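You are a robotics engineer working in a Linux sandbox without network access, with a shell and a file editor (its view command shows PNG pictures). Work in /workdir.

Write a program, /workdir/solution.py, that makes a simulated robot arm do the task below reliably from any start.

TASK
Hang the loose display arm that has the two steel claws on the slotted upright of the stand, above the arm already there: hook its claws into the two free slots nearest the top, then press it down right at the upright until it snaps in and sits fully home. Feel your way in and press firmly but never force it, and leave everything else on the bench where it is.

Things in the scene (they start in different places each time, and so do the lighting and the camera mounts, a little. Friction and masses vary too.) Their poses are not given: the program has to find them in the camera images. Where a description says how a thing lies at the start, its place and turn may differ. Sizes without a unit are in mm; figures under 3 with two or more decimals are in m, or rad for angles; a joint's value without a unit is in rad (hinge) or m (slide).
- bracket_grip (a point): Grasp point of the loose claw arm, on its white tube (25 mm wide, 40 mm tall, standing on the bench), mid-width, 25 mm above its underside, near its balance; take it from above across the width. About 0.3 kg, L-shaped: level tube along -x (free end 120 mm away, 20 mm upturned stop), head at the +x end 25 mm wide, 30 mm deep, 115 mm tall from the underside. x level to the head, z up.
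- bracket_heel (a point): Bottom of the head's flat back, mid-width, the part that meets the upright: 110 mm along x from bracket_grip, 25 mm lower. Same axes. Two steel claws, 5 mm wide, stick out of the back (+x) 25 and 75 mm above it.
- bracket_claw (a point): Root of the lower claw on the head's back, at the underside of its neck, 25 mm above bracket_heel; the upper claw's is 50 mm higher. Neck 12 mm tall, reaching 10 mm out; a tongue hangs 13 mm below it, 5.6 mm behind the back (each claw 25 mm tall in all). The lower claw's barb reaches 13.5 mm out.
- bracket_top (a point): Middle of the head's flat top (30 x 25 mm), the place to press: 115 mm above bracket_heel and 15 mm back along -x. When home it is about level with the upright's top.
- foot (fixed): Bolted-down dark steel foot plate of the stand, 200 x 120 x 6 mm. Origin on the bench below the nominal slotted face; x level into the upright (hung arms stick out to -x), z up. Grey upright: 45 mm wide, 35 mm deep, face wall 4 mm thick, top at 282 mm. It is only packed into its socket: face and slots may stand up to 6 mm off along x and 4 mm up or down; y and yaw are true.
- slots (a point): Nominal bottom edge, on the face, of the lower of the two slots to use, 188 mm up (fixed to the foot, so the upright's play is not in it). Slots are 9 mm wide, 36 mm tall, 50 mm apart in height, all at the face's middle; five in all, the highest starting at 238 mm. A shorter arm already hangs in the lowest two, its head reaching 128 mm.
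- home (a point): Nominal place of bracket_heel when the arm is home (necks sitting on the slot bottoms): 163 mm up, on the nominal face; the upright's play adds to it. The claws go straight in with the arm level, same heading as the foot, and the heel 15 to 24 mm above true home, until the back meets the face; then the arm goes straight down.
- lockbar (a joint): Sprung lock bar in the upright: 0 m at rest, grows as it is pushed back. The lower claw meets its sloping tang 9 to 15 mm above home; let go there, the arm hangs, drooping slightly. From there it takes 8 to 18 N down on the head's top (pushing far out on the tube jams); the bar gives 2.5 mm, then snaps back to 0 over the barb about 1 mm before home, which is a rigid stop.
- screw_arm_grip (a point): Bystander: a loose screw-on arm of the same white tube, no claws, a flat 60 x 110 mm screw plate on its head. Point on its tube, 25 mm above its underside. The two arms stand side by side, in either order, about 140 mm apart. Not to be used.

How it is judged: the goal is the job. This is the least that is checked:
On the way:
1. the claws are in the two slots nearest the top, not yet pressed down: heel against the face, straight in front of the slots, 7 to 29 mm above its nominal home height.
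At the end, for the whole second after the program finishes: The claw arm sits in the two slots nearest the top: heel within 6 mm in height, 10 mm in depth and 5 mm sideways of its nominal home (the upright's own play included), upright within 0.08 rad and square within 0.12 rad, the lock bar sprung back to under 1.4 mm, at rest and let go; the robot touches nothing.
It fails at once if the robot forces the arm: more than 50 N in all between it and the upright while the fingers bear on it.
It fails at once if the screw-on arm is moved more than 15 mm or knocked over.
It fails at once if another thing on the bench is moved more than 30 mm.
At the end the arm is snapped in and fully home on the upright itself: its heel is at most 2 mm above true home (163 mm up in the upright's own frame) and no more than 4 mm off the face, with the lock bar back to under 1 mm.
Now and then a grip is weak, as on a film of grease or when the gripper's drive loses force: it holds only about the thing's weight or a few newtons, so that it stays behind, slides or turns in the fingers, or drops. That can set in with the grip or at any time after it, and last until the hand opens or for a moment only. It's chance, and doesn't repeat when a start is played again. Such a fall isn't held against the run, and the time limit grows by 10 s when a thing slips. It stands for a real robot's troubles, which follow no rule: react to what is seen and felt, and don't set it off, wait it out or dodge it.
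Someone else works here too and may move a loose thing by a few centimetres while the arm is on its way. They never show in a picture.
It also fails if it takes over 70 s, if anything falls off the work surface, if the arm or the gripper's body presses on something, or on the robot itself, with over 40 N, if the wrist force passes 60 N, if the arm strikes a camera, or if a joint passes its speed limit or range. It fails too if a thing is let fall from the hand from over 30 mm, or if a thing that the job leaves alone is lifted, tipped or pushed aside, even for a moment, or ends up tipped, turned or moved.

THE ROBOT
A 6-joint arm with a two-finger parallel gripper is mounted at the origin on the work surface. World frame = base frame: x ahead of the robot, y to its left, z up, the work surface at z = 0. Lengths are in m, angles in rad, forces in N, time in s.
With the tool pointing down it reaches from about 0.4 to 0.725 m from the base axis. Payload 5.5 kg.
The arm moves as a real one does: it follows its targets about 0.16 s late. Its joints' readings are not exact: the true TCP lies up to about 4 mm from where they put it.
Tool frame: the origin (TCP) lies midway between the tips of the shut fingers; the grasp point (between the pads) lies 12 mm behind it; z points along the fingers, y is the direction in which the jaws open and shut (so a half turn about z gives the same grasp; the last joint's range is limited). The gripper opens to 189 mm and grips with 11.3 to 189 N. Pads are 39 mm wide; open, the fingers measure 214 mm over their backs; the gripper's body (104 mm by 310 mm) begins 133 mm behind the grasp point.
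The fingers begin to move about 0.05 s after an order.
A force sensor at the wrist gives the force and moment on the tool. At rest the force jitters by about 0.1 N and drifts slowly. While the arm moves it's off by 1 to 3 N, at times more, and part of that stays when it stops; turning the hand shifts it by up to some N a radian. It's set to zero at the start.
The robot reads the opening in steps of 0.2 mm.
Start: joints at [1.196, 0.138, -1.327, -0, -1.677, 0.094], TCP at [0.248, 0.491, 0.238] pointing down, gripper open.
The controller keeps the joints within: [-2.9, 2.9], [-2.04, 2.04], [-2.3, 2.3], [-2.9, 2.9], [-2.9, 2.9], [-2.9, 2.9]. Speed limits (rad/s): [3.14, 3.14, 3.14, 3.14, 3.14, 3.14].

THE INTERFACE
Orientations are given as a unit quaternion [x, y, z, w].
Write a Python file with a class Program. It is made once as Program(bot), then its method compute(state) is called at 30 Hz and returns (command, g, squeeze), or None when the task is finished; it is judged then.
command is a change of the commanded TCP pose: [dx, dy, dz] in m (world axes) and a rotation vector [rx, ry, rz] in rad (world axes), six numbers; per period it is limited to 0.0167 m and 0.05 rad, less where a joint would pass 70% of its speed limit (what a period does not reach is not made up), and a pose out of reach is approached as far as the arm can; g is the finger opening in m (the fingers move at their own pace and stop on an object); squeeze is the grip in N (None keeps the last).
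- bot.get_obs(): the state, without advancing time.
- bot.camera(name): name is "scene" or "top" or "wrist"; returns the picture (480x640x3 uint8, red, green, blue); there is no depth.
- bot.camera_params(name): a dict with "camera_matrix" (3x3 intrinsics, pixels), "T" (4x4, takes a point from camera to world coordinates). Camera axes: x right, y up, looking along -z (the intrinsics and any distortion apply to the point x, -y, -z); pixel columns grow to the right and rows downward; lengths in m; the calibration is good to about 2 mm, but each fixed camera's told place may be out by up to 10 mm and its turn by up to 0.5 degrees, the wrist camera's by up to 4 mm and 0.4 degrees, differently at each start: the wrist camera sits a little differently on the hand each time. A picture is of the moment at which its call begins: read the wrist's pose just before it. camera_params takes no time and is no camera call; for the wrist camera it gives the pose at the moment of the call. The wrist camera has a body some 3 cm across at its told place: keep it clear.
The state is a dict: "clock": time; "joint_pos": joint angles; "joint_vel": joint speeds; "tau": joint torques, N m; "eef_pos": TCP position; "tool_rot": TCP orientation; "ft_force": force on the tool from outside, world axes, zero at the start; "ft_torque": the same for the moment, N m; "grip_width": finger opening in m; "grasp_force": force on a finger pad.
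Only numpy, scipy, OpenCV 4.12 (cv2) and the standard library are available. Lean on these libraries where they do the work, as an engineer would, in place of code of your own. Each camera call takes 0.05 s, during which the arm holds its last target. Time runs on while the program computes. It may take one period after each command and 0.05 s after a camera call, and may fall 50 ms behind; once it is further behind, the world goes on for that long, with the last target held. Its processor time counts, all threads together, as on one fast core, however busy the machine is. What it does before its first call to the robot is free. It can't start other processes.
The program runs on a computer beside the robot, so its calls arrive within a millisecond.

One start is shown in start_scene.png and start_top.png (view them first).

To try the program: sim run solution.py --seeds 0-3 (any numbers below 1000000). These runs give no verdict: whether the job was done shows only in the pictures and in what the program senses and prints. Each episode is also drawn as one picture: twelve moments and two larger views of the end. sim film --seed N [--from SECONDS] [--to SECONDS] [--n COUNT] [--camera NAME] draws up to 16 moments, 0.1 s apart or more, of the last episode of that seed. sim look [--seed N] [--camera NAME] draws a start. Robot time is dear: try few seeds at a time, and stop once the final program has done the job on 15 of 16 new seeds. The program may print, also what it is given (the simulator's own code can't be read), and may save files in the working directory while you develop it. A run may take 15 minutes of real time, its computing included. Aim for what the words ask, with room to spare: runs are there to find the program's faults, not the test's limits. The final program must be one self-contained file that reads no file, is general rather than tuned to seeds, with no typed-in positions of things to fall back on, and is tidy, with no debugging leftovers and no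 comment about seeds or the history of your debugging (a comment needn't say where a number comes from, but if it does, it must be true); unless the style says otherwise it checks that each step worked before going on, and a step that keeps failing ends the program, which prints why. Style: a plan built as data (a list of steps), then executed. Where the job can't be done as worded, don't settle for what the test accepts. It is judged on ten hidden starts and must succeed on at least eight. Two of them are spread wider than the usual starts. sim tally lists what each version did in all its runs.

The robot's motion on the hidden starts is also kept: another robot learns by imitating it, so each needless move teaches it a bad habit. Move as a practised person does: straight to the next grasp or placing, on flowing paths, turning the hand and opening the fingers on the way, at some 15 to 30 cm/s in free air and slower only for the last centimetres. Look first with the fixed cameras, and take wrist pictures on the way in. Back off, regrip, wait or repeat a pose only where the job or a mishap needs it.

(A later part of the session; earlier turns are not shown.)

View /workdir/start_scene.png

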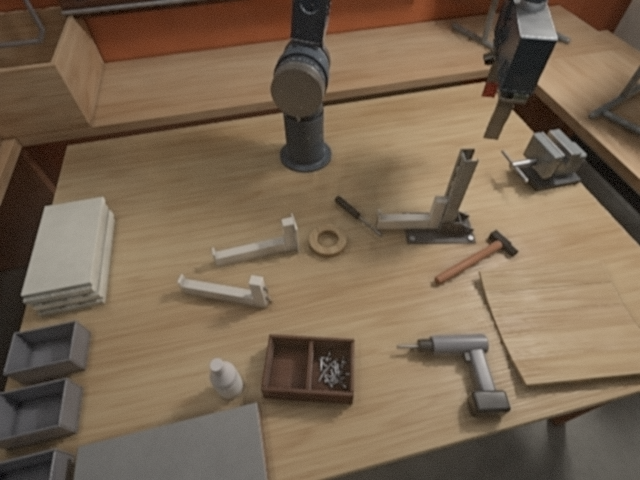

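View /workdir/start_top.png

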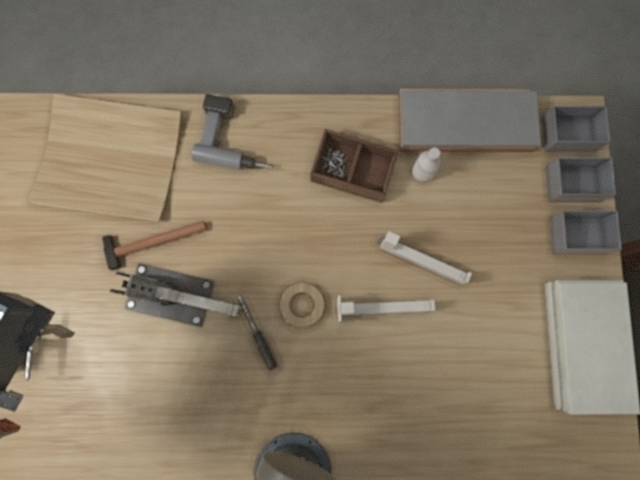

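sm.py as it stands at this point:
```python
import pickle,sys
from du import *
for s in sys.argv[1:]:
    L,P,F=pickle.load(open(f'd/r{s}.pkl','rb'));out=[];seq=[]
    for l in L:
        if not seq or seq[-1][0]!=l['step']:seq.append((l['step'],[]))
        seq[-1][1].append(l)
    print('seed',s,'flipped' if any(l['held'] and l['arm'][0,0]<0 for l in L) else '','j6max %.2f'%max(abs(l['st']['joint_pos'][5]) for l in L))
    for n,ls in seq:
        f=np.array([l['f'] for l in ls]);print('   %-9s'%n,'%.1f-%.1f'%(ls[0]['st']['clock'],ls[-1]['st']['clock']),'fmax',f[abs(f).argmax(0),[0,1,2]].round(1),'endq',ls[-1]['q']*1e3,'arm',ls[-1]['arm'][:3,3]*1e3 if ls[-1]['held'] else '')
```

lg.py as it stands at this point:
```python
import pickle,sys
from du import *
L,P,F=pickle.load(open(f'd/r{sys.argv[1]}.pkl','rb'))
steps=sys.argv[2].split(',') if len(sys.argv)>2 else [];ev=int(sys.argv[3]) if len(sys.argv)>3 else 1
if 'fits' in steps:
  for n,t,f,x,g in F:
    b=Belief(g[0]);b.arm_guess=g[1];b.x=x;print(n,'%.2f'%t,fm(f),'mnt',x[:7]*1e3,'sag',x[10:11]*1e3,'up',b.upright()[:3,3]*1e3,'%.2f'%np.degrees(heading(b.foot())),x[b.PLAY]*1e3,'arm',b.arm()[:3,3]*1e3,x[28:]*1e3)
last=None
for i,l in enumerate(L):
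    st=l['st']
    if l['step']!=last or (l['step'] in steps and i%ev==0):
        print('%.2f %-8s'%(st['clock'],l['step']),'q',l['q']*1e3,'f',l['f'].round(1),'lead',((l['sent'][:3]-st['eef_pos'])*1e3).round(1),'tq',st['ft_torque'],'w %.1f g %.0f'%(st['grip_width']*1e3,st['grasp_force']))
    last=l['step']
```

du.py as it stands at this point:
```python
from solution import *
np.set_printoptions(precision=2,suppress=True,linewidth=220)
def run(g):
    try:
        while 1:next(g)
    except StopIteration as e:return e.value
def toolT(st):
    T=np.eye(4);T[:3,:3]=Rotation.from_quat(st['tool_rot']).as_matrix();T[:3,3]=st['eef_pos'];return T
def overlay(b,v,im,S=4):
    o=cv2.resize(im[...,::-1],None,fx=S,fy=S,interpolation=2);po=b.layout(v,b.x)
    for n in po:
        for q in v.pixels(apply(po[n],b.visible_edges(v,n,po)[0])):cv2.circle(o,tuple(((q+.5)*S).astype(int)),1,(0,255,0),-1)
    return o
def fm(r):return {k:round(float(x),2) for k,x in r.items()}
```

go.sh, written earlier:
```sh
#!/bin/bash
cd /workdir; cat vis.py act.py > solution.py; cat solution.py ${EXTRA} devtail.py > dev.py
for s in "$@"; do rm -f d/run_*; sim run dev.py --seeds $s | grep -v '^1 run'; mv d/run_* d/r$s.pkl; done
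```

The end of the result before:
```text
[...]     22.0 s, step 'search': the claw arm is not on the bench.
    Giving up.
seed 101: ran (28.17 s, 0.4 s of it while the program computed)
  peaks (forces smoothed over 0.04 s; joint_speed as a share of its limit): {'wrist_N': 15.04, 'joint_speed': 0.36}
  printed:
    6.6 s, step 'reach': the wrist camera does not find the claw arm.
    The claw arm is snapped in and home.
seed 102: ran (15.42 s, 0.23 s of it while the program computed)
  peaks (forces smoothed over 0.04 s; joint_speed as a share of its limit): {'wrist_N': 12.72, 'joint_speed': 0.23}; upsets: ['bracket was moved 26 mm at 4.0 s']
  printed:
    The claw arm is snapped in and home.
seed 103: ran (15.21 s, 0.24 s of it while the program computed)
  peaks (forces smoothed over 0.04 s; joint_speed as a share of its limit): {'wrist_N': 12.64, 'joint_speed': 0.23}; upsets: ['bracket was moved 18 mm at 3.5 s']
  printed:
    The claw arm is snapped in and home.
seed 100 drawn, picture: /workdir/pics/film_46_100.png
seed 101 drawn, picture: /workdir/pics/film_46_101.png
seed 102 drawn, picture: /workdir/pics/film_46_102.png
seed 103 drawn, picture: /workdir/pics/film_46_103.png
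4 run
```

```bash
cd /workdir && ./go.sh 100 101; python3 sm.py 100; for s in 100 101; do python3 lg.py $s fits | cut -c1-250 | grep "{" | awk '$2<10' | head -60; done
```

View /workdir/pics/film_46_100.png

```text
seed 100: ran (23.98 s, 0.55 s of it while the program computed)
  peaks (forces smoothed over 0.04 s; joint_speed as a share of its limit): {'wrist_N': 9.9, 'joint_speed': 0.39}
  printed:
    9.5 s, step 'insert': the claws have met the face beside the slots.
    11.7 s, step 'insert': the claws have met the face beside the slots.
    19.1 s, step 'press': the arm is not on the upright.
    22.0 s, step 'search': the claw arm is not on the bench.
    22.0 s, step 'search': the claw arm is not on the bench.
    Giving up.
seed 100 drawn, picture: /workdir/pics/film_47_100.png
seed 101: ran (31.0 s, 0.3 s of it while the program computed)
  peaks (forces smoothed over 0.04 s; joint_speed as a share of its limit): {'wrist_N': 13.95, 'joint_speed': 0.36}
  printed:
    6.6 s, step 'reach': the wrist camera does not find the claw arm.
    16.6 s, step 'carry': the arm has slipped in the fingers.
    The claw arm is snapped in and home.
seed 101 drawn, picture: /workdir/pics/film_48_101.png
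seed 100 flipped j6max 2.23
   survey    0.0-0.0 fmax [0. 0. 0.] endq [271.66 322.77 238.03] arm 
   reach     0.3-5.2 fmax [-4.   3.9  6.1] endq [-518.49 -219.63   17.78] arm 
   grip      5.3-5.5 fmax [1.3 2.1 1.1] endq [-517.22 -219.86   12.6 ] arm 
   carry     5.5-8.1 fmax [  6.6   5.6 -10.6] endq [-84.75  -6.17 215.15] arm [-0.05  0.03 15.17]
   insert    8.2-9.4 fmax [-2.1  0.7  1.3] endq [-10.55   0.26 182.36] arm [-0.13  0.04 14.88]
   back off  9.5-10.4 fmax [-6.2 -3.  -2.6] endq [-52.6    0.07 206.3 ] arm [-0.24  0.07 14.56]
   insert    10.4-11.7 fmax [-1.7  2.2 -2.6] endq [-10.86   0.33 187.45] arm [-0.29  0.07 14.49]
   back off  11.7-12.6 fmax [-4.7 -2.3 -2.7] endq [-51.07   2.44 202.69] arm [-0.35  0.08 14.36]
   insert    12.6-14.7 fmax [1.7 2.2 2.9] endq [ -1.1    2.96 181.38] arm [-0.4   0.09 14.29]
   lower     14.8-15.7 fmax [-3.6  2.5 11.1] endq [ -0.11   2.73 175.49] arm [-0.4   0.09 14.29]
   let go    15.8-16.8 fmax [-3.8  2.1 10.3] endq [-40.89   1.31 303.76] arm 
   press     16.9-19.1 fmax [-0.8  1.5  2.1] endq [-25.39  -0.04 268.97] arm 
   search    19.1-22.0 fmax [-2.9  1.9 -6.3] endq [234.88 309.21 327.6 ] arm 
2 0.34 {'left': 1.0, 'right': 1.0} mnt [-0.26  0.77  0.01  0.22  0.48  5.66 -0.07] sag [-0.] up [489. 144.   0.] 74.86 [0. 0.] arm [ 564. -415.    0.] [0. 0. 0.]
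3 1.46 {'foot': 0.8, 'upright': 0.63} mnt [-0.73  0.38 -0.2   1.79 -1.16  5.68 -1.05] sag [-0.5] up [493.69 152.     2.91] 73.52 [4.75 2.91] arm [ 564. -415.    0.] [0. 0. 0.]
4 1.68 {'foot': 0.7, 'upright': 0.58} mnt [-0.76  0.41 -0.3   1.66 -1.25  5.69 -1.45] sag [-0.12] up [493.84 151.71   3.07] 73.45 [4.75 3.07] arm [ 564. -415.    0.] [0. 0. 0.]
5 1.93 {'foot': 0.81, 'upright': 0.6} mnt [-0.88  0.53 -0.2   1.16 -1.67  5.76 -0.95] sag [-0.45] up [494.22 151.61   2.79] 73.38 [4.74 2.79] arm [ 564. -415.    0.] [0. 0. 0.]
6 2.17 {'foot': 0.75, 'upright': 0.71} mnt [-0.8   0.43 -0.17  1.58 -1.38  5.96 -0.92] sag [-0.59] up [494.7  153.47   3.06] 73.62 [4.94 3.06] arm [ 564. -415.    0.] [0. 0. 0.]
7 2.42 {'foot': 0.93, 'upright': 0.45} mnt [-0.83  0.37 -0.17  1.82 -1.48  5.97 -0.94] sag [-0.6] up [494.76 153.61   3.  ] 73.69 [4.86 3.  ] arm [ 564. -415.    0.] [0. 0. 0.]
8 2.67 {'foot': 0.73, 'upright': 0.67} mnt [-0.84  0.2  -0.08  2.5  -1.53  6.07 -0.67] sag [-0.52] up [495.24 153.66   2.49] 73.66 [4.59 2.49] arm [ 564. -415.    0.] [0. 0. 0.]
9 2.96 {'arm': 0.69} mnt [-0.83  0.22 -0.1   2.43 -1.48  6.09 -0.73] sag [-0.61] up [495.23 153.67   2.43] 73.67 [4.55 2.43] arm [ 556.06 -410.67    0.  ] [ -0.    -0.   -59.89]
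9 3.02 {'arm': 0.68} mnt [-0.83  0.21 -0.09  2.46 -1.5   6.09 -0.71] sag [-0.57] up [495.23 153.67   2.45] 73.67 [4.57 2.45] arm [ 556.38 -410.53    0.  ] [ -0.     0.   -56.46]
9 3.09 {'arm': 0.76} mnt [-0.83  0.21 -0.06  2.46 -1.47  6.08 -0.58] sag [-0.54] up [495.24 153.66   2.48] 73.66 [4.55 2.48] arm [ 559.6  -409.17    0.  ] [  0.     0.   -15.48]
9 3.16 {'arm': 0.64} mnt [-0.84  0.21 -0.1   2.48 -1.51  6.1  -0.74] sag [-0.56] up [495.22 153.67   2.46] 73.67 [4.58 2.46] arm [ 555.76 -410.74    0.  ] [ -0.     0.   -64.32]
9 3.23 {'arm': 0.73} mnt [-0.83  0.22 -0.07  2.43 -1.46  6.07 -0.58] sag [-0.56] up [495.25 153.66   2.47] 73.66 [4.54 2.47] arm [ 559.66 -409.1     0.  ] [  0.    -0.   -14.32]
10 3.38 {'arm': 0.77} mnt [-0.74  0.13 -0.    2.79 -1.16  6.1  -0.4 ] sag [-0.48] up [495.32 153.76   2.49] 73.67 [4.39 2.49] arm [ 561.07 -408.2     0.  ] [ 0.    0.   -0.66]
11 3.62 {'arm': 0.71} mnt [-0.65  0.02 -0.02  3.24 -0.85  6.14 -0.54] sag [-0.54] up [495.43 153.8    2.42] 73.69 [4.29 2.42] arm [ 561.52 -407.91    0.  ] [ 0.   -0.    0.84]
12 3.88 {'arm': 0.55} mnt [-0.65  0.02 -0.02  3.24 -0.85  6.14 -0.54] sag [-0.54] up [495.43 153.8    2.42] 73.69 [4.29 2.42] arm [ 561.52 -407.91    0.  ] [ 0.   -0.    0.84]
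12 3.98 {'arm': 0.58} mnt [-0.65  0.02 -0.02  3.24 -0.85  6.14 -0.54] sag [-0.54] up [495.43 153.8    2.42] 73.69 [4.29 2.42] arm [ 561.52 -407.91    0.  ] [0. 0. 0.]
12 4.04 {'arm': 0.55} mnt [-0.65  0.02 -0.02  3.24 -0.85  6.14 -0.54] sag [-0.54] up [495.43 153.8    2.42] 73.69 [4.29 2.42] arm [ 564.04 -412.22    0.  ] [0. 0. 0.]
12 4.11 {'arm': 0.62} mnt [-0.56  0.05  0.    3.14 -0.53  6.14 -0.43] sag [-0.43] up [495.44 153.83   2.48] 73.69 [4.23 2.48] arm [ 560.59 -404.14    0.  ] [0.   0.   0.82]
12 4.17 {'arm': 0.62} mnt [-0.57  0.03 -0.    3.2  -0.57  6.14 -0.47] sag [-0.41] up [495.44 153.84   2.48] 73.69 [4.26 2.48] arm [ 563.48 -409.16    0.  ] [ 0.    0.   -0.19]
12 4.24 {'arm': 0.55} mnt [-0.65  0.02 -0.02  3.24 -0.85  6.14 -0.54] sag [-0.54] up [495.43 153.8    2.42] 73.69 [4.29 2.42] arm [ 556.47 -399.27    0.  ] [0. 0. 0.]
13 4.39 {'arm': 0.71} mnt [-0.37  0.07  0.01  3.09  0.11  6.21 -0.43] sag [-0.86] up [495.59 153.87   2.3 ] 73.71 [3.98 2.3 ] arm [ 561.36 -403.84    0.01] [0.   0.   5.91]
14 4.64 {'arm': 0.79} mnt [-0.15  0.39  0.08  1.86  0.9   6.27 -0.08] sag [-0.65] up [495.62 154.18   2.28] 73.73 [3.78 2.28] arm [ 561.64 -403.43    0.01] [0.   0.   8.95]
15 4.89 {'arm': 1.0} mnt [-0.06  0.8   0.25  0.26  1.2   6.29  0.74] sag [-0.38] up [495.59 154.4    2.34] 73.72 [3.59 2.34] arm [ 561.81 -403.13    0.  ] [ 0.    0.   11.69]
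16 5.14 {'arm': 1.0} mnt [-0.14  0.87  0.37 -0.04  0.96  6.29  1.21] sag [-0.18] up [495.57 154.45   2.43] 73.72 [3.59 2.43] arm [ 561.78 -403.11    0.  ] [ 0.    0.   12.46]
17 5.62 {'arm': 1.0} mnt [-0.23  0.88  0.36 -0.06  0.69  6.33  1.2 ] sag [-0.25] up [495.56 154.46   2.41] 73.72 [3.6  2.41] arm [-0.23  0.02 14.86] [-0.22 -0.02 -0.05]
18 5.94 {'arm': 1.0} mnt [-0.24  0.87  0.38 -0.03  0.65  6.34  1.27] sag [-0.25] up [495.56 154.46   2.42] 73.72 [3.6  2.42] arm [-0.25  0.02 14.85] [-0.24 -0.13 -0.05]
19 6.26 {'arm': 0.96} mnt [-0.24  0.86  0.42  0.01  0.65  6.32  1.43] sag [-0.21] up [495.56 154.46   2.45] 73.72 [3.6  2.45] arm [-0.24  0.02 14.91] [-0.26 -0.31 -0.04]
20 6.58 {'arm': 0.96} mnt [-0.24  0.85  0.48  0.07  0.65  6.3   1.63] sag [-0.14] up [495.57 154.47   2.5 ] 73.72 [3.6 2.5] arm [-0.23  0.03 15.05] [-0.3  -0.57 -0.01]
21 6.89 {'arm': 1.0} mnt [-0.24  0.83  0.51  0.13  0.67  6.28  1.76] sag [-0.12] up [495.57 154.46   2.53] 73.72 [3.59 2.53] arm [-0.25  0.02 15.08] [-0.29 -0.83  0.  ]
22 7.21 {'arm': 1.0} mnt [-0.23  0.81  0.55  0.2   0.69  6.25  1.91] sag [-0.07] up [495.58 154.47   2.57] 73.72 [3.58 2.57] arm [-0.24  0.02 15.18] [-0.31 -1.3   0.04]
23 7.53 {'arm': 1.0} mnt [-0.22  0.8   0.58  0.26  0.72  6.22  2.01] sag [-0.04] up [495.58 154.47   2.6 ] 73.72 [3.58 2.6 ] arm [-0.21  0.02 15.23] [-0.31 -1.64  0.06]
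24 7.84 {'arm': 1.0} mnt [-0.22  0.79  0.59  0.28  0.73  6.19  2.04] sag [-0.05] up [495.58 154.46   2.6 ] 73.72 [3.58 2.6 ] arm [-0.05  0.03 15.17] [-0.3  -1.74  0.09]
25 8.16 {'arm': 0.93} mnt [-0.22  0.79  0.57  0.29  0.73  6.16  1.97] sag [-0.09] up [495.59 154.46   2.58] 73.72 [3.57 2.58] arm [ 0.01  0.03 15.04] [-0.3  -1.75  0.12]
26 8.28 {'arm': 0.96} mnt [-0.22  0.79  0.55  0.3   0.74  6.12  1.89] sag [-0.12] up [495.59 154.46   2.57] 73.72 [3.57 2.57] arm [ 0.02  0.03 14.95] [-0.3  -1.73  0.16]
27 8.59 {'arm': 1.0} mnt [-0.22  0.78  0.56  0.34  0.74  6.07  1.92] sag [-0.13] up [495.59 154.45   2.57] 73.72 [3.56 2.57] arm [-0.09  0.04 14.92] [-0.35 -2.    0.21]
28 8.91 {'arm': 1.0} mnt [-0.23  0.76  0.57  0.39  0.73  6.02  1.95] sag [-0.14] up [495.6  154.45   2.58] 73.71 [3.56 2.58] arm [-0.13  0.04 14.88] [-0.39 -2.26  0.26]
29 9.59 {'arm': 0.96, 'foot': 0.84} mnt [0.14 0.09 0.52 3.17 2.12 6.24 1.33] sag [-0.11] up [495.58 154.79   2.68] 73.71 [2.93 2.68] arm [-0.23  0.06 14.63] [-0.84 -2.06  0.09]
30 9.91 {'arm': 1.0, 'foot': 0.92} mnt [0.17 0.11 0.52 3.08 2.27 6.23 1.37] sag [-0.11] up [495.54 154.8    2.68] 73.70 [2.95 2.68] arm [-0.26  0.06 14.58] [-0.9  -2.22  0.1 ]
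2 0.32 {'left': 1.0, 'right': 1.0} mnt [-0.75  0.41 -0.85  0.48  0.59 -2.32  0.59] sag [0.] up [653. 157.   0.] 96.14 [0. 0.] arm [ 587. -365.    0.] [0. 0. 0.]
3 1.83 {'foot': 0.84, 'upright': 0.69} mnt [-1.23  0.18 -1.06  1.41 -1.06 -2.32 -0.34] sag [-0.42] up [655.28 154.05   3.34] 92.74 [-2.36  3.34] arm [ 587. -365.    0.] [0. 0. 0.]
4 2.05 {'foot': 0.84, 'upright': 0.7} mnt [-1.22  0.13 -1.13  1.59 -1.   -2.26 -0.62] sag [-0.26] up [655.37 154.52   3.55] 92.74 [-2.37  3.55] arm [ 587. -365.    0.] [0. 0. 0.]
5 2.30 {'foot': 0.89, 'upright': 0.93} mnt [-1.15  0.12 -1.16  1.63 -0.77 -2.19 -0.78] sag [-0.05] up [655.29 155.05   3.8 ] 92.76 [-2.34  3.8 ] arm [ 587. -365.    0.] [0. 0. 0.]
6 2.55 {'foot': 0.96, 'upright': 0.99} mnt [-1.07  0.15 -1.18  1.51 -0.49 -2.16 -0.82] sag [0.15] up [655.12 155.44   4.2 ] 92.76 [-2.23  4.2 ] arm [ 587. -365.    0.] [0. 0. 0.]
10 4.32 {'arm': 0.33} mnt [-1.07  0.15 -1.18  1.51 -0.49 -2.16 -0.82] sag [0.15] up [655.12 155.44   4.2 ] 92.76 [-2.23  4.2 ] arm [ 599. -333.    0.] [0. 0. 0.]
10 4.38 {'arm': 0.39} mnt [-1.07  0.15 -1.18  1.51 -0.49 -2.16 -0.82] sag [0.15] up [655.12 155.44   4.2 ] 92.76 [-2.23  4.2 ] arm [ 601.49 -328.66    0.  ] [0. 0. 0.]
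10 4.45 {'arm': 0.12} mnt [-1.07  0.15 -1.18  1.51 -0.49 -2.16 -0.82] sag [0.15] up [655.12 155.44   4.2 ] 92.76 [-2.23  4.2 ] arm [ 596.51 -337.34    0.  ] [0. 0. 0.]
10 4.52 {'arm': 0.42} mnt [-1.07  0.15 -1.18  1.51 -0.49 -2.16 -0.82] sag [0.15] up [655.12 155.44   4.2 ] 92.76 [-2.23  4.2 ] arm [ 603.98 -324.33    0.  ] [0. 0. 0.]
10 4.58 {'arm': 0.12} mnt [-1.07  0.15 -1.18  1.51 -0.49 -2.16 -0.82] sag [0.15] up [655.12 155.44   4.2 ] 92.76 [-2.23  4.2 ] arm [ 594.02 -341.67    0.  ] [0. 0. 0.]
11 4.77 {'arm': 0.03} mnt [-1.07  0.15 -1.18  1.51 -0.49 -2.16 -0.82] sag [0.15] up [655.12 155.44   4.2 ] 92.76 [-2.23  4.2 ] arm [ 599. -333.    0.] [0. 0. 0.]
11 4.83 {'arm': 0.06} mnt [-1.07  0.15 -1.18  1.51 -0.49 -2.16 -0.82] sag [0.15] up [655.12 155.44   4.2 ] 92.76 [-2.23  4.2 ] arm [ 601.49 -328.66    0.  ] [0. 0. 0.]
11 4.90 {'arm': 0.0} mnt [-1.07  0.15 -1.18  1.51 -0.49 -2.16 -0.82] sag [0.15] up [655.12 155.44   4.2 ] 92.76 [-2.23  4.2 ] arm [ 596.51 -337.34    0.  ] [0. 0. 0.]
11 4.97 {'arm': 0.11} mnt [-1.07  0.15 -1.18  1.51 -0.49 -2.16 -0.82] sag [0.15] up [655.12 155.44   4.2 ] 92.76 [-2.23  4.2 ] arm [ 603.98 -324.33    0.  ] [0. 0. 0.]
11 5.03 {'arm': 0.0} mnt [-1.07  0.15 -1.18  1.51 -0.49 -2.16 -0.82] sag [0.15] up [655.12 155.44   4.2 ] 92.76 [-2.23  4.2 ] arm [ 594.02 -341.67    0.  ] [0. 0. 0.]
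12 5.22 {'arm': 0.0} mnt [-1.07  0.15 -1.18  1.51 -0.49 -2.16 -0.82] sag [0.15] up [655.12 155.44   4.2 ] 92.76 [-2.23  4.2 ] arm [ 595. -341.    0.] [0. 0. 0.]
12 5.28 {'arm': 0.0} mnt [-1.07  0.15 -1.18  1.51 -0.49 -2.16 -0.82] sag [0.15] up [655.12 155.44   4.2 ] 92.76 [-2.23  4.2 ] arm [ 597.49 -336.66    0.  ] [0. 0. 0.]
12 5.35 {'arm': 0.0} mnt [-1.07  0.15 -1.18  1.51 -0.49 -2.16 -0.82] sag [0.15] up [655.12 155.44   4.2 ] 92.76 [-2.23  4.2 ] arm [ 592.51 -345.34    0.  ] [0. 0. 0.]
12 5.42 {'arm': 0.03} mnt [-1.07  0.15 -1.18  1.51 -0.49 -2.16 -0.82] sag [0.15] up [655.12 155.44   4.2 ] 92.76 [-2.23  4.2 ] arm [ 599.98 -332.33    0.  ] [0. 0. 0.]
12 5.48 {'arm': 0.0} mnt [-1.07  0.15 -1.18  1.51 -0.49 -2.16 -0.82] sag [0.15] up [655.12 155.44   4.2 ] 92.76 [-2.23  4.2 ] arm [ 590.02 -349.67    0.  ] [0. 0. 0.]
13 5.67 {'arm': 0.0} mnt [-1.07  0.15 -1.18  1.51 -0.49 -2.16 -0.82] sag [0.15] up [655.12 155.44   4.2 ] 92.76 [-2.23  4.2 ] arm [ 595. -341.    0.] [0. 0. 0.]
13 5.73 {'arm': 0.0} mnt [-1.07  0.15 -1.18  1.51 -0.49 -2.16 -0.82] sag [0.15] up [655.12 155.44   4.2 ] 92.76 [-2.23  4.2 ] arm [ 597.49 -336.66    0.  ] [0. 0. 0.]
13 5.80 {'arm': 0.0} mnt [-1.07  0.15 -1.18  1.51 -0.49 -2.16 -0.82] sag [0.15] up [655.12 155.44   4.2 ] 92.76 [-2.23  4.2 ] arm [ 592.51 -345.34    0.  ] [0. 0. 0.]
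13 5.87 {'arm': 0.0} mnt [-1.07  0.15 -1.18  1.51 -0.49 -2.16 -0.82] sag [0.15] up [655.12 155.44   4.2 ] 92.76 [-2.23  4.2 ] arm [ 599.98 -332.33    0.  ] [0. 0. 0.]
13 5.93 {'arm': 0.0} mnt [-1.07  0.15 -1.18  1.51 -0.49 -2.16 -0.82] sag [0.15] up [655.12 155.44   4.2 ] 92.76 [-2.23  4.2 ] arm [ 590.02 -349.67    0.  ] [0. 0. 0.]
14 6.12 {'arm': 0.0} mnt [-1.07  0.15 -1.18  1.51 -0.49 -2.16 -0.82] sag [0.15] up [655.12 155.44   4.2 ] 92.76 [-2.23  4.2 ] arm [ 599. -333.    0.] [0. 0. 0.]
14 6.18 {'arm': 0.03} mnt [-1.07  0.15 -1.18  1.51 -0.49 -2.16 -0.82] sag [0.15] up [655.12 155.44   4.2 ] 92.76 [-2.23  4.2 ] arm [ 601.49 -328.66    0.  ] [0. 0. 0.]
14 6.25 {'arm': 0.0} mnt [-1.07  0.15 -1.18  1.51 -0.49 -2.16 -0.82] sag [0.15] up [655.12 155.44   4.2 ] 92.76 [-2.23  4.2 ] arm [ 596.51 -337.34    0.  ] [0. 0. 0.]
14 6.32 {'arm': 0.13} mnt [-1.07  0.15 -1.18  1.51 -0.49 -2.16 -0.82] sag [0.15] up [655.12 155.44   4.2 ] 92.76 [-2.23  4.2 ] arm [ 603.98 -324.33    0.  ] [0. 0. 0.]
14 6.38 {'arm': 0.0} mnt [-1.07  0.15 -1.18  1.51 -0.49 -2.16 -0.82] sag [0.15] up [655.12 155.44   4.2 ] 92.76 [-2.23  4.2 ] arm [ 594.02 -341.67    0.  ] [0. 0. 0.]
15 6.57 {'arm': 0.0} mnt [-1.07  0.15 -1.18  1.51 -0.49 -2.16 -0.82] sag [0.15] up [655.12 155.44   4.2 ] 92.76 [-2.23  4.2 ] arm [ 599. -333.    0.] [0. 0. 0.]
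```

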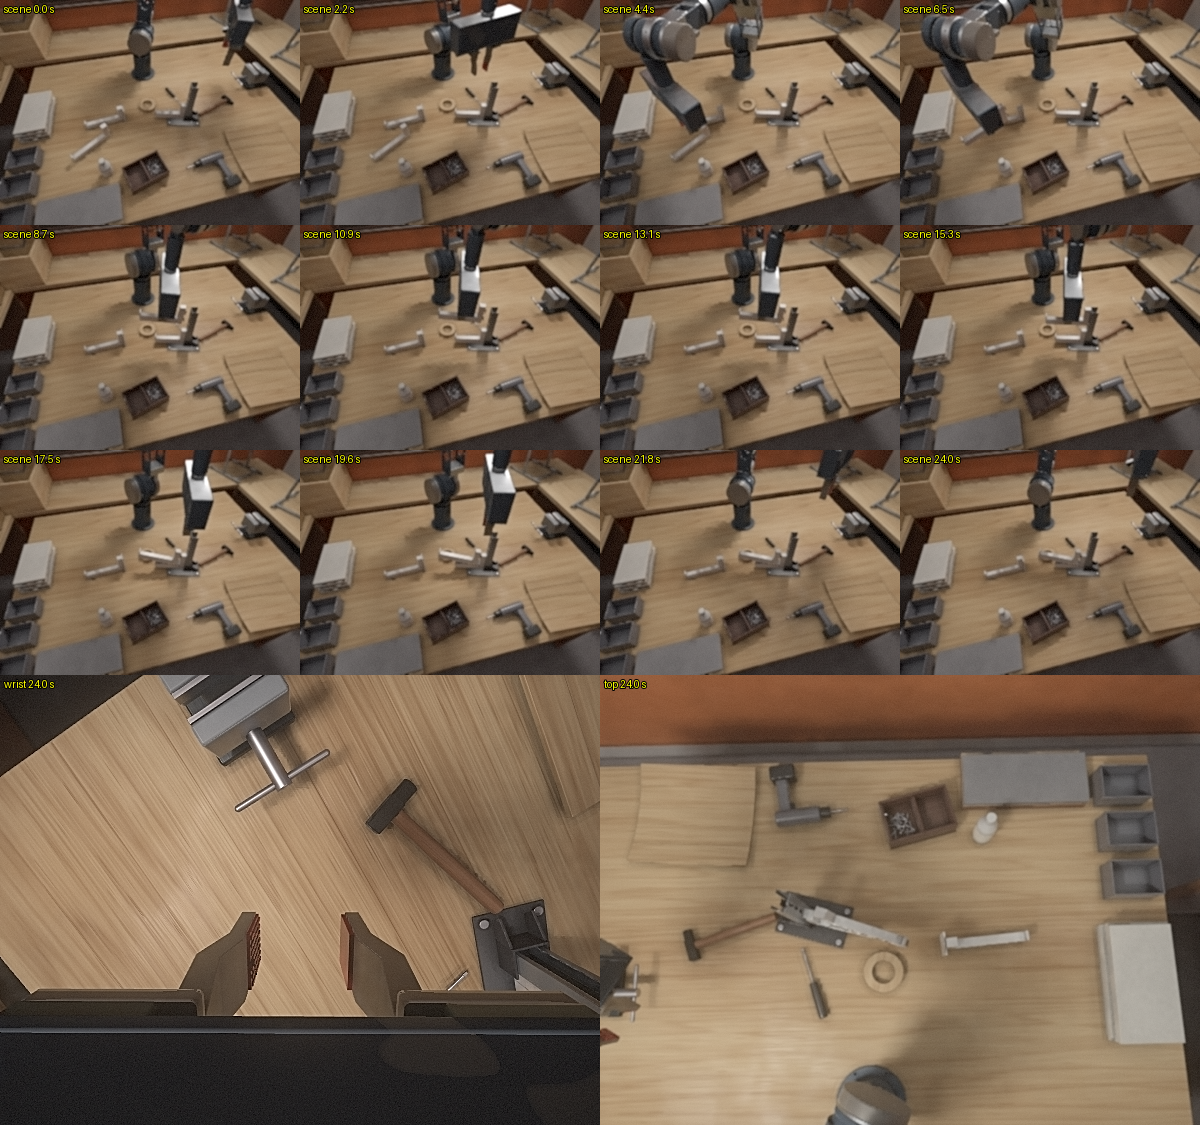

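```bash
cd /workdir && python3 - <<'E'
import pickle
from du import *
for s in (100,101,9,2):
    L,P,F=pickle.load(open(f'd/r{s}.pkl','rb'))
    print(s,{k:np.array(v).round(3).tolist() for k,v in P[0][2].items() if k!='T'},(np.linalg.solve(toolT(P[0][1]),P[0][2]['T'])[:3,3]*1e3))
L,P,F=pickle.load(open(f'd/r100.pkl','rb'));I=[]
for k in (3,5,7,8):
    n,t,f,x,g=[q for q in F if q[0]==k][-1];b=Belief(g[0]);b.arm_guess=g[1];b.held=g[2];b.x=x
    _,st,p,im=P[k];v=View(im,p,toolT(st),st['grip_width']);o=overlay(b,v,im,4)
    c=v.pixels(apply(b.layout(v,x)['upright'],[(0,0,.15)]))[0].astype(int);x0=int(np.clip(c[0]-110,0,420));y0=int(np.clip(c[1]-120,0,240))
    I.append(o[y0*4:y0*4+960,x0*4:x0*4+880]);print(k,st['joint_vel'])
cv2.imwrite('d/a.png',np.vstack([np.hstack(I[i:i+2]) for i in range(0,len(I),2)]))
E
```

View /workdir/d/a.png

```text
100 {'camera_matrix': [[382.714, 0.0, 320.443], [0.0, 382.714, 241.983], [0.0, 0.0, 1.0]]} [  83.87    0.03 -246.46]
101 {'camera_matrix': [[382.714, 0.0, 320.443], [0.0, 382.714, 241.983], [0.0, 0.0, 1.0]]} [  83.86    0.04 -246.46]
9 {'camera_matrix': [[382.714, 0.0, 320.443], [0.0, 382.714, 241.983], [0.0, 0.0, 1.0]]} [  83.87    0.04 -246.45]
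2 {'camera_matrix': [[382.714, 0.0, 320.443], [0.0, 382.714, 241.983], [0.0, 0.0, 1.0]]} [  83.86    0.03 -246.46]
3 [-0.53 -0.23 -0.15 -0.   -0.09  0.  ]
5 [-0.66 -0.12 -0.21 -0.    0.09  0.  ]
7 [-0.68 -0.   -0.09 -0.    0.13 -0.02]
8 [-0.66  0.15 -0.    0.    0.15 -0.  ]
```

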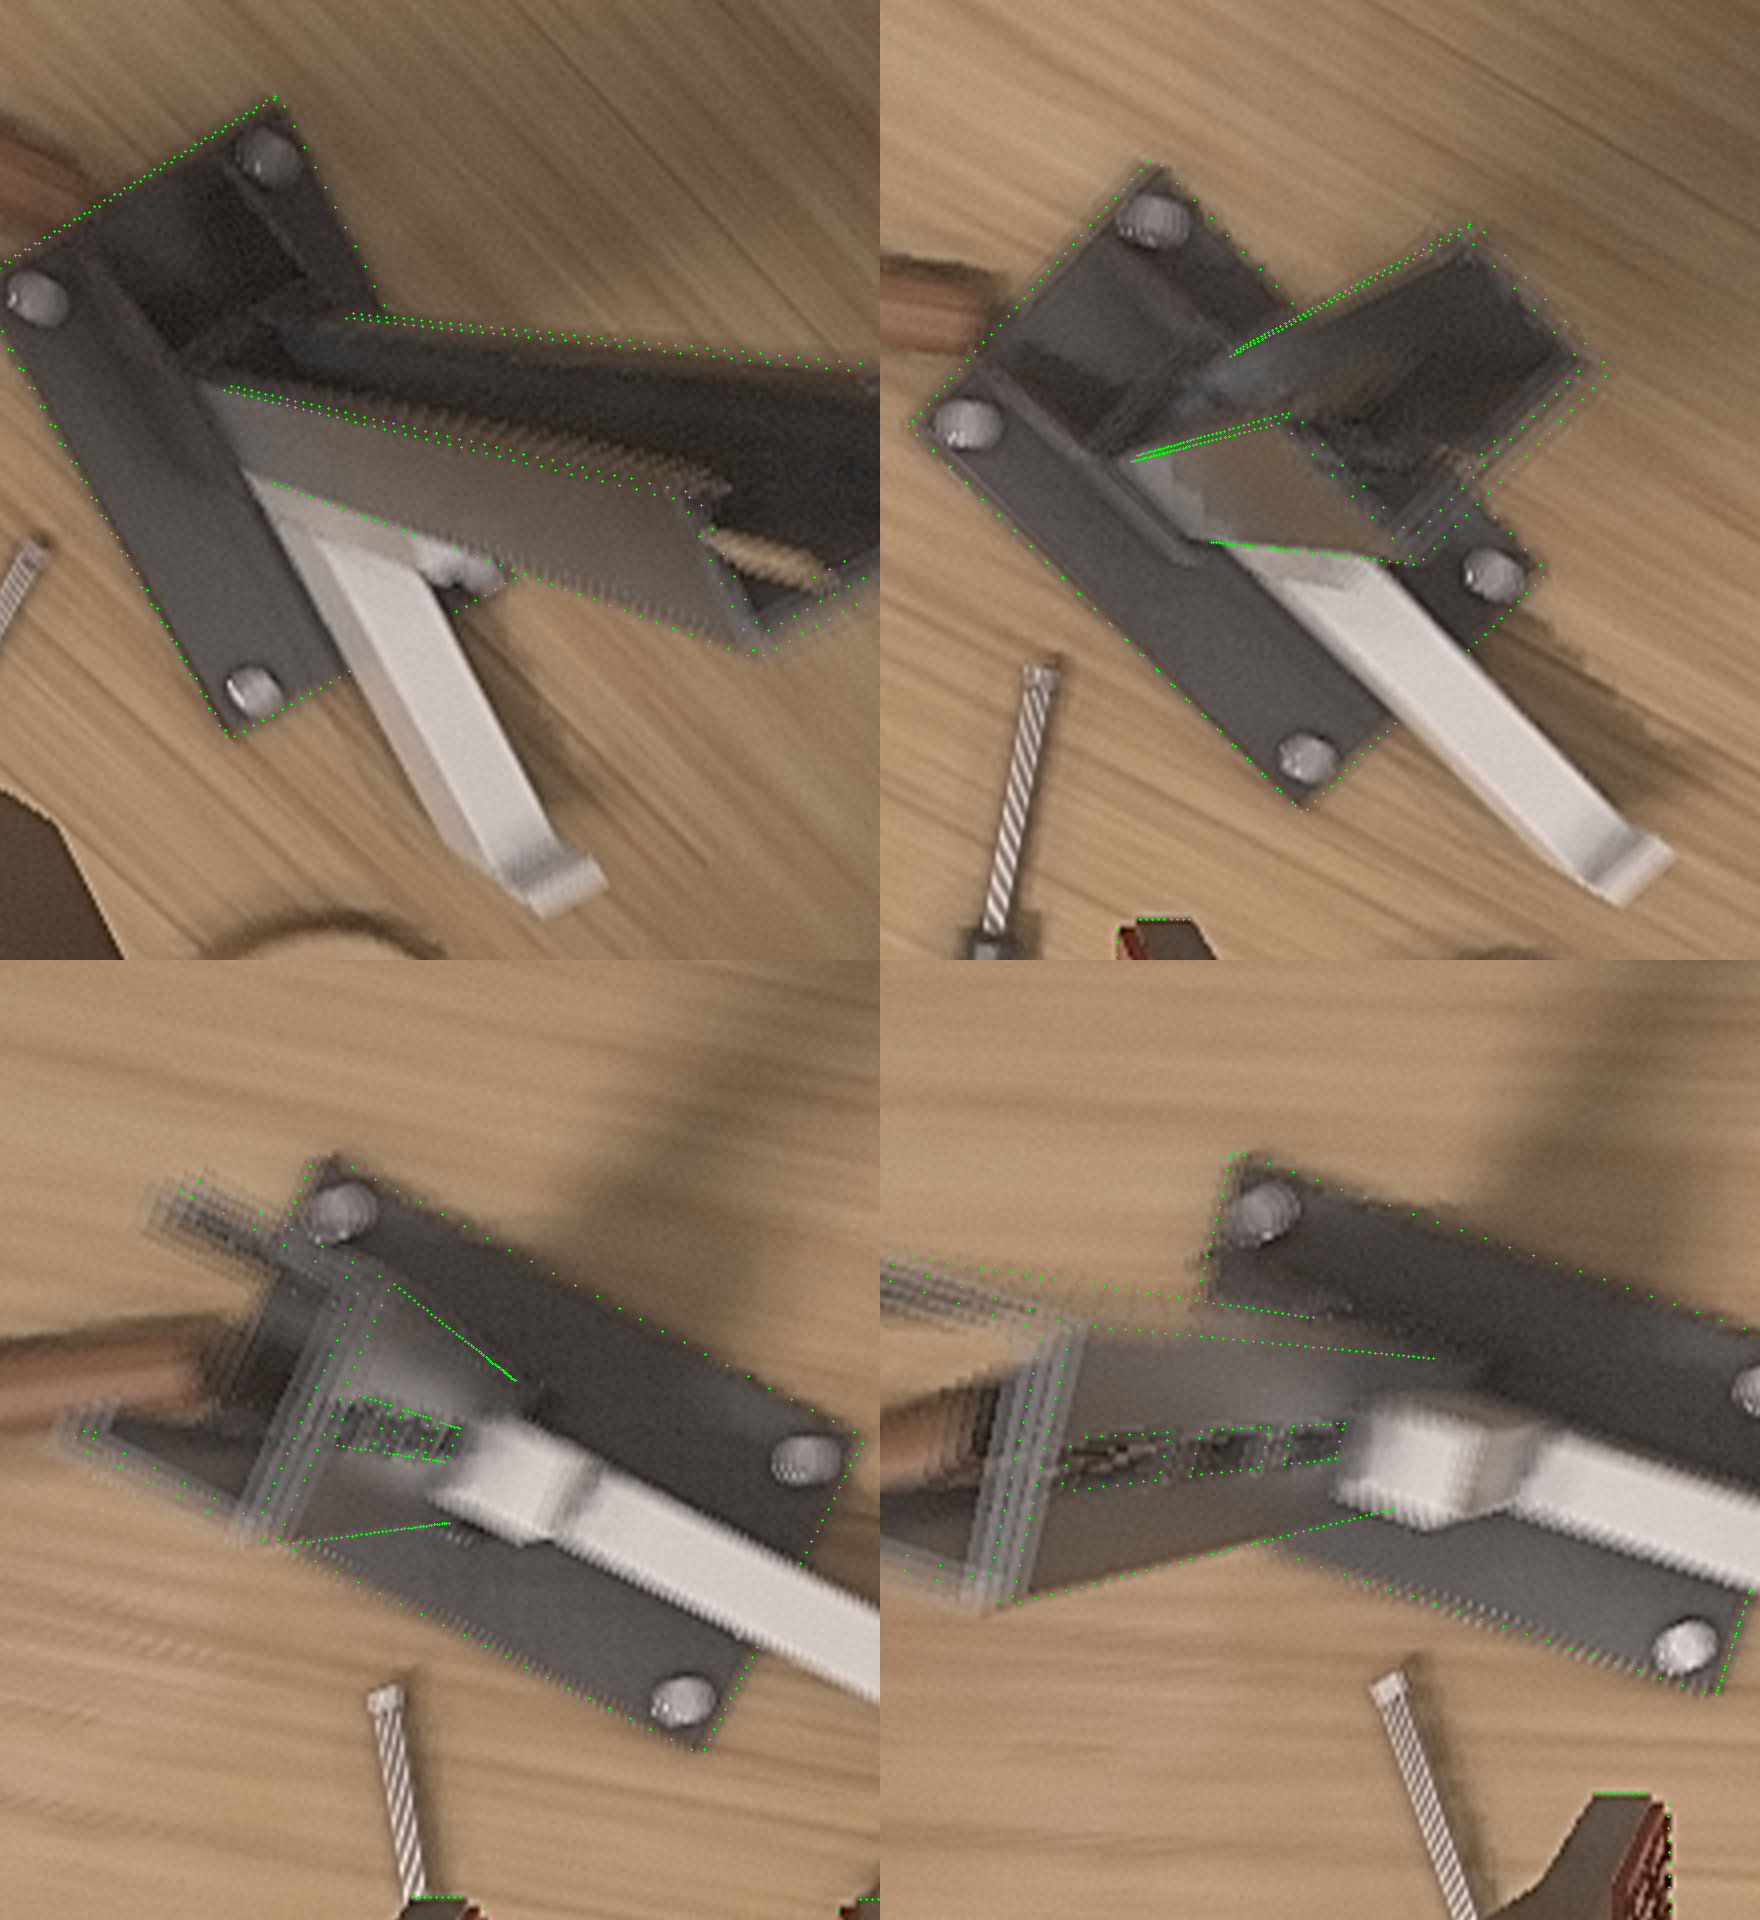

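```bash
cd /workdir && cat > bl.py <<'E'
import pickle,sys
from du import *
for s in sys.argv[1:]:
    L,P,F=pickle.load(open(f'd/r{s}.pkl','rb'));rows=[]
    for n,t,f,x,g in F:
        if 'foot' not in f or g[2] or len(x)!=31:continue
        b=Belief(g[0]);b.arm_guess=g[1];b.x=x;_,st,p,im=P[n];v=View(im,p,toolT(st),st['grip_width'])
        po=b.layout(v,x);pts,al=b.visible_edges(v,'foot',po);px=v.pixels(apply(po['foot'],pts));nn=unit(v.pixels(apply(po['foot'],pts+MM*al))-px)[:,::-1]*[1,-1]
        tw=forward(st['joint_pos'])[1]@st['joint_vel'];T=toolT(st);T2=nudge((0,0,0),-tw[3:]*1e-3)@T;T2[:3,3]=T[:3,3]-tw[:3]*1e-3
        v2=copy.copy(v);v2.tool=T2;v2.T=T2@np.linalg.inv(T)@v.T
        fl=((v.pixels(apply(b.layout(v2,x)['foot'],pts))-px)*nn).sum(1)   # px per ms into the past
        nn=nn*np.sign(fl)[:,None];fl=abs(fl)
        st_=np.arange(-8,8.1,.5);grid=(px[:,None]+st_[:,None]*nn[:,None]).astype(np.float32)
        raw=im.astype(np.float32);raw=raw[...,0]-raw[...,2]
        pr=cv2.remap(raw,grid,None,cv2.INTER_LINEAR);a,c=pr[:,:3].mean(1),pr[:,-3:].mean(1);ok=abs(a-c)>25
        pr=(pr-a[:,None])/(c-a)[:,None]
        w=(np.clip(pr,0,1)*(1-np.clip(pr,0,1))).sum(1)*.5*6
        rows+=list(zip(fl[ok],w[ok]))
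    r=np.array(rows);print(s,'light %.0f'%P[0][3].mean(),['%.2f:%.1f'%(np.median(r[m,0]),np.median(r[m,1])) for lo in np.arange(0,.35,.05) for m in [(r[:,0]>=lo)&(r[:,0]<lo+.05)] if m.sum()>15])
E
python3 bl.py 100 101 0 1 2 3 4 5 6 7 8 9 10
python3 - <<'E'
import pickle
from du import *
L,P,F=pickle.load(open(f'd/r100.pkl','rb'))
cv2.imwrite('d/a.png',cv2.resize(P[7][3][150:270,270:450,::-1],None,fx=8,fy=8,interpolation=0)) if 0 else None
n,t,f,x,g=[q for q in F if q[0]==7][-1];b=Belief(g[0]);b.x=x;_,st,p,im=P[7];v=View(im,p,toolT(st),st['grip_width'])
c=v.pixels(apply(b.layout(v,x)['upright'],[(0,0,.28)]))[0].astype(int)
cv2.imwrite('d/a.png',cv2.resize(im[c[1]-60:c[1]+60,c[0]-70:c[0]+110,::-1],None,fx=8,fy=8,interpolation=0))
E
```

View /workdir/d/a.png

```text
100 light 95 ['0.08:8.1', '0.13:8.6', '0.18:9.3', '0.22:10.2', '0.26:10.5']
101 light 95 ['0.02:7.8', '0.08:7.9', '0.12:7.9', '0.17:8.3', '0.22:8.4']
0 light 97 ['0.09:7.5', '0.13:7.6', '0.16:7.8', '0.21:7.7']
1 light 97 ['0.08:8.2', '0.13:8.1', '0.18:8.2', '0.22:8.4', '0.28:8.4']
2 light 102 ['0.10:7.2', '0.11:7.6', '0.16:7.7']
3 light 99 ['0.04:8.0', '0.07:8.4', '0.11:7.9', '0.19:7.7', '0.22:7.5', '0.27:7.4']
4 light 95 ['0.02:8.0', '0.06:8.9', '0.12:8.2', '0.18:8.2', '0.22:9.2']
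5 light 100 ['0.08:7.7', '0.12:7.6', '0.18:7.8', '0.22:7.6']
6 light 90 ['0.03:7.7', '0.08:8.0', '0.12:7.9', '0.17:7.8', '0.23:7.6', '0.27:7.7', '0.32:7.5']
7 light 95 ['0.07:8.3', '0.11:7.8', '0.19:7.8', '0.22:7.6']
8 light 93 ['0.02:7.8', '0.07:7.8', '0.19:8.7', '0.21:8.9']
9 light 98 ['0.02:8.1', '0.09:8.0', '0.11:7.3', '0.17:8.3', '0.22:8.2']
10 light 103 ['0.08:7.8', '0.12:7.8', '0.18:7.8', '0.22:7.9', '0.26:7.7']
```

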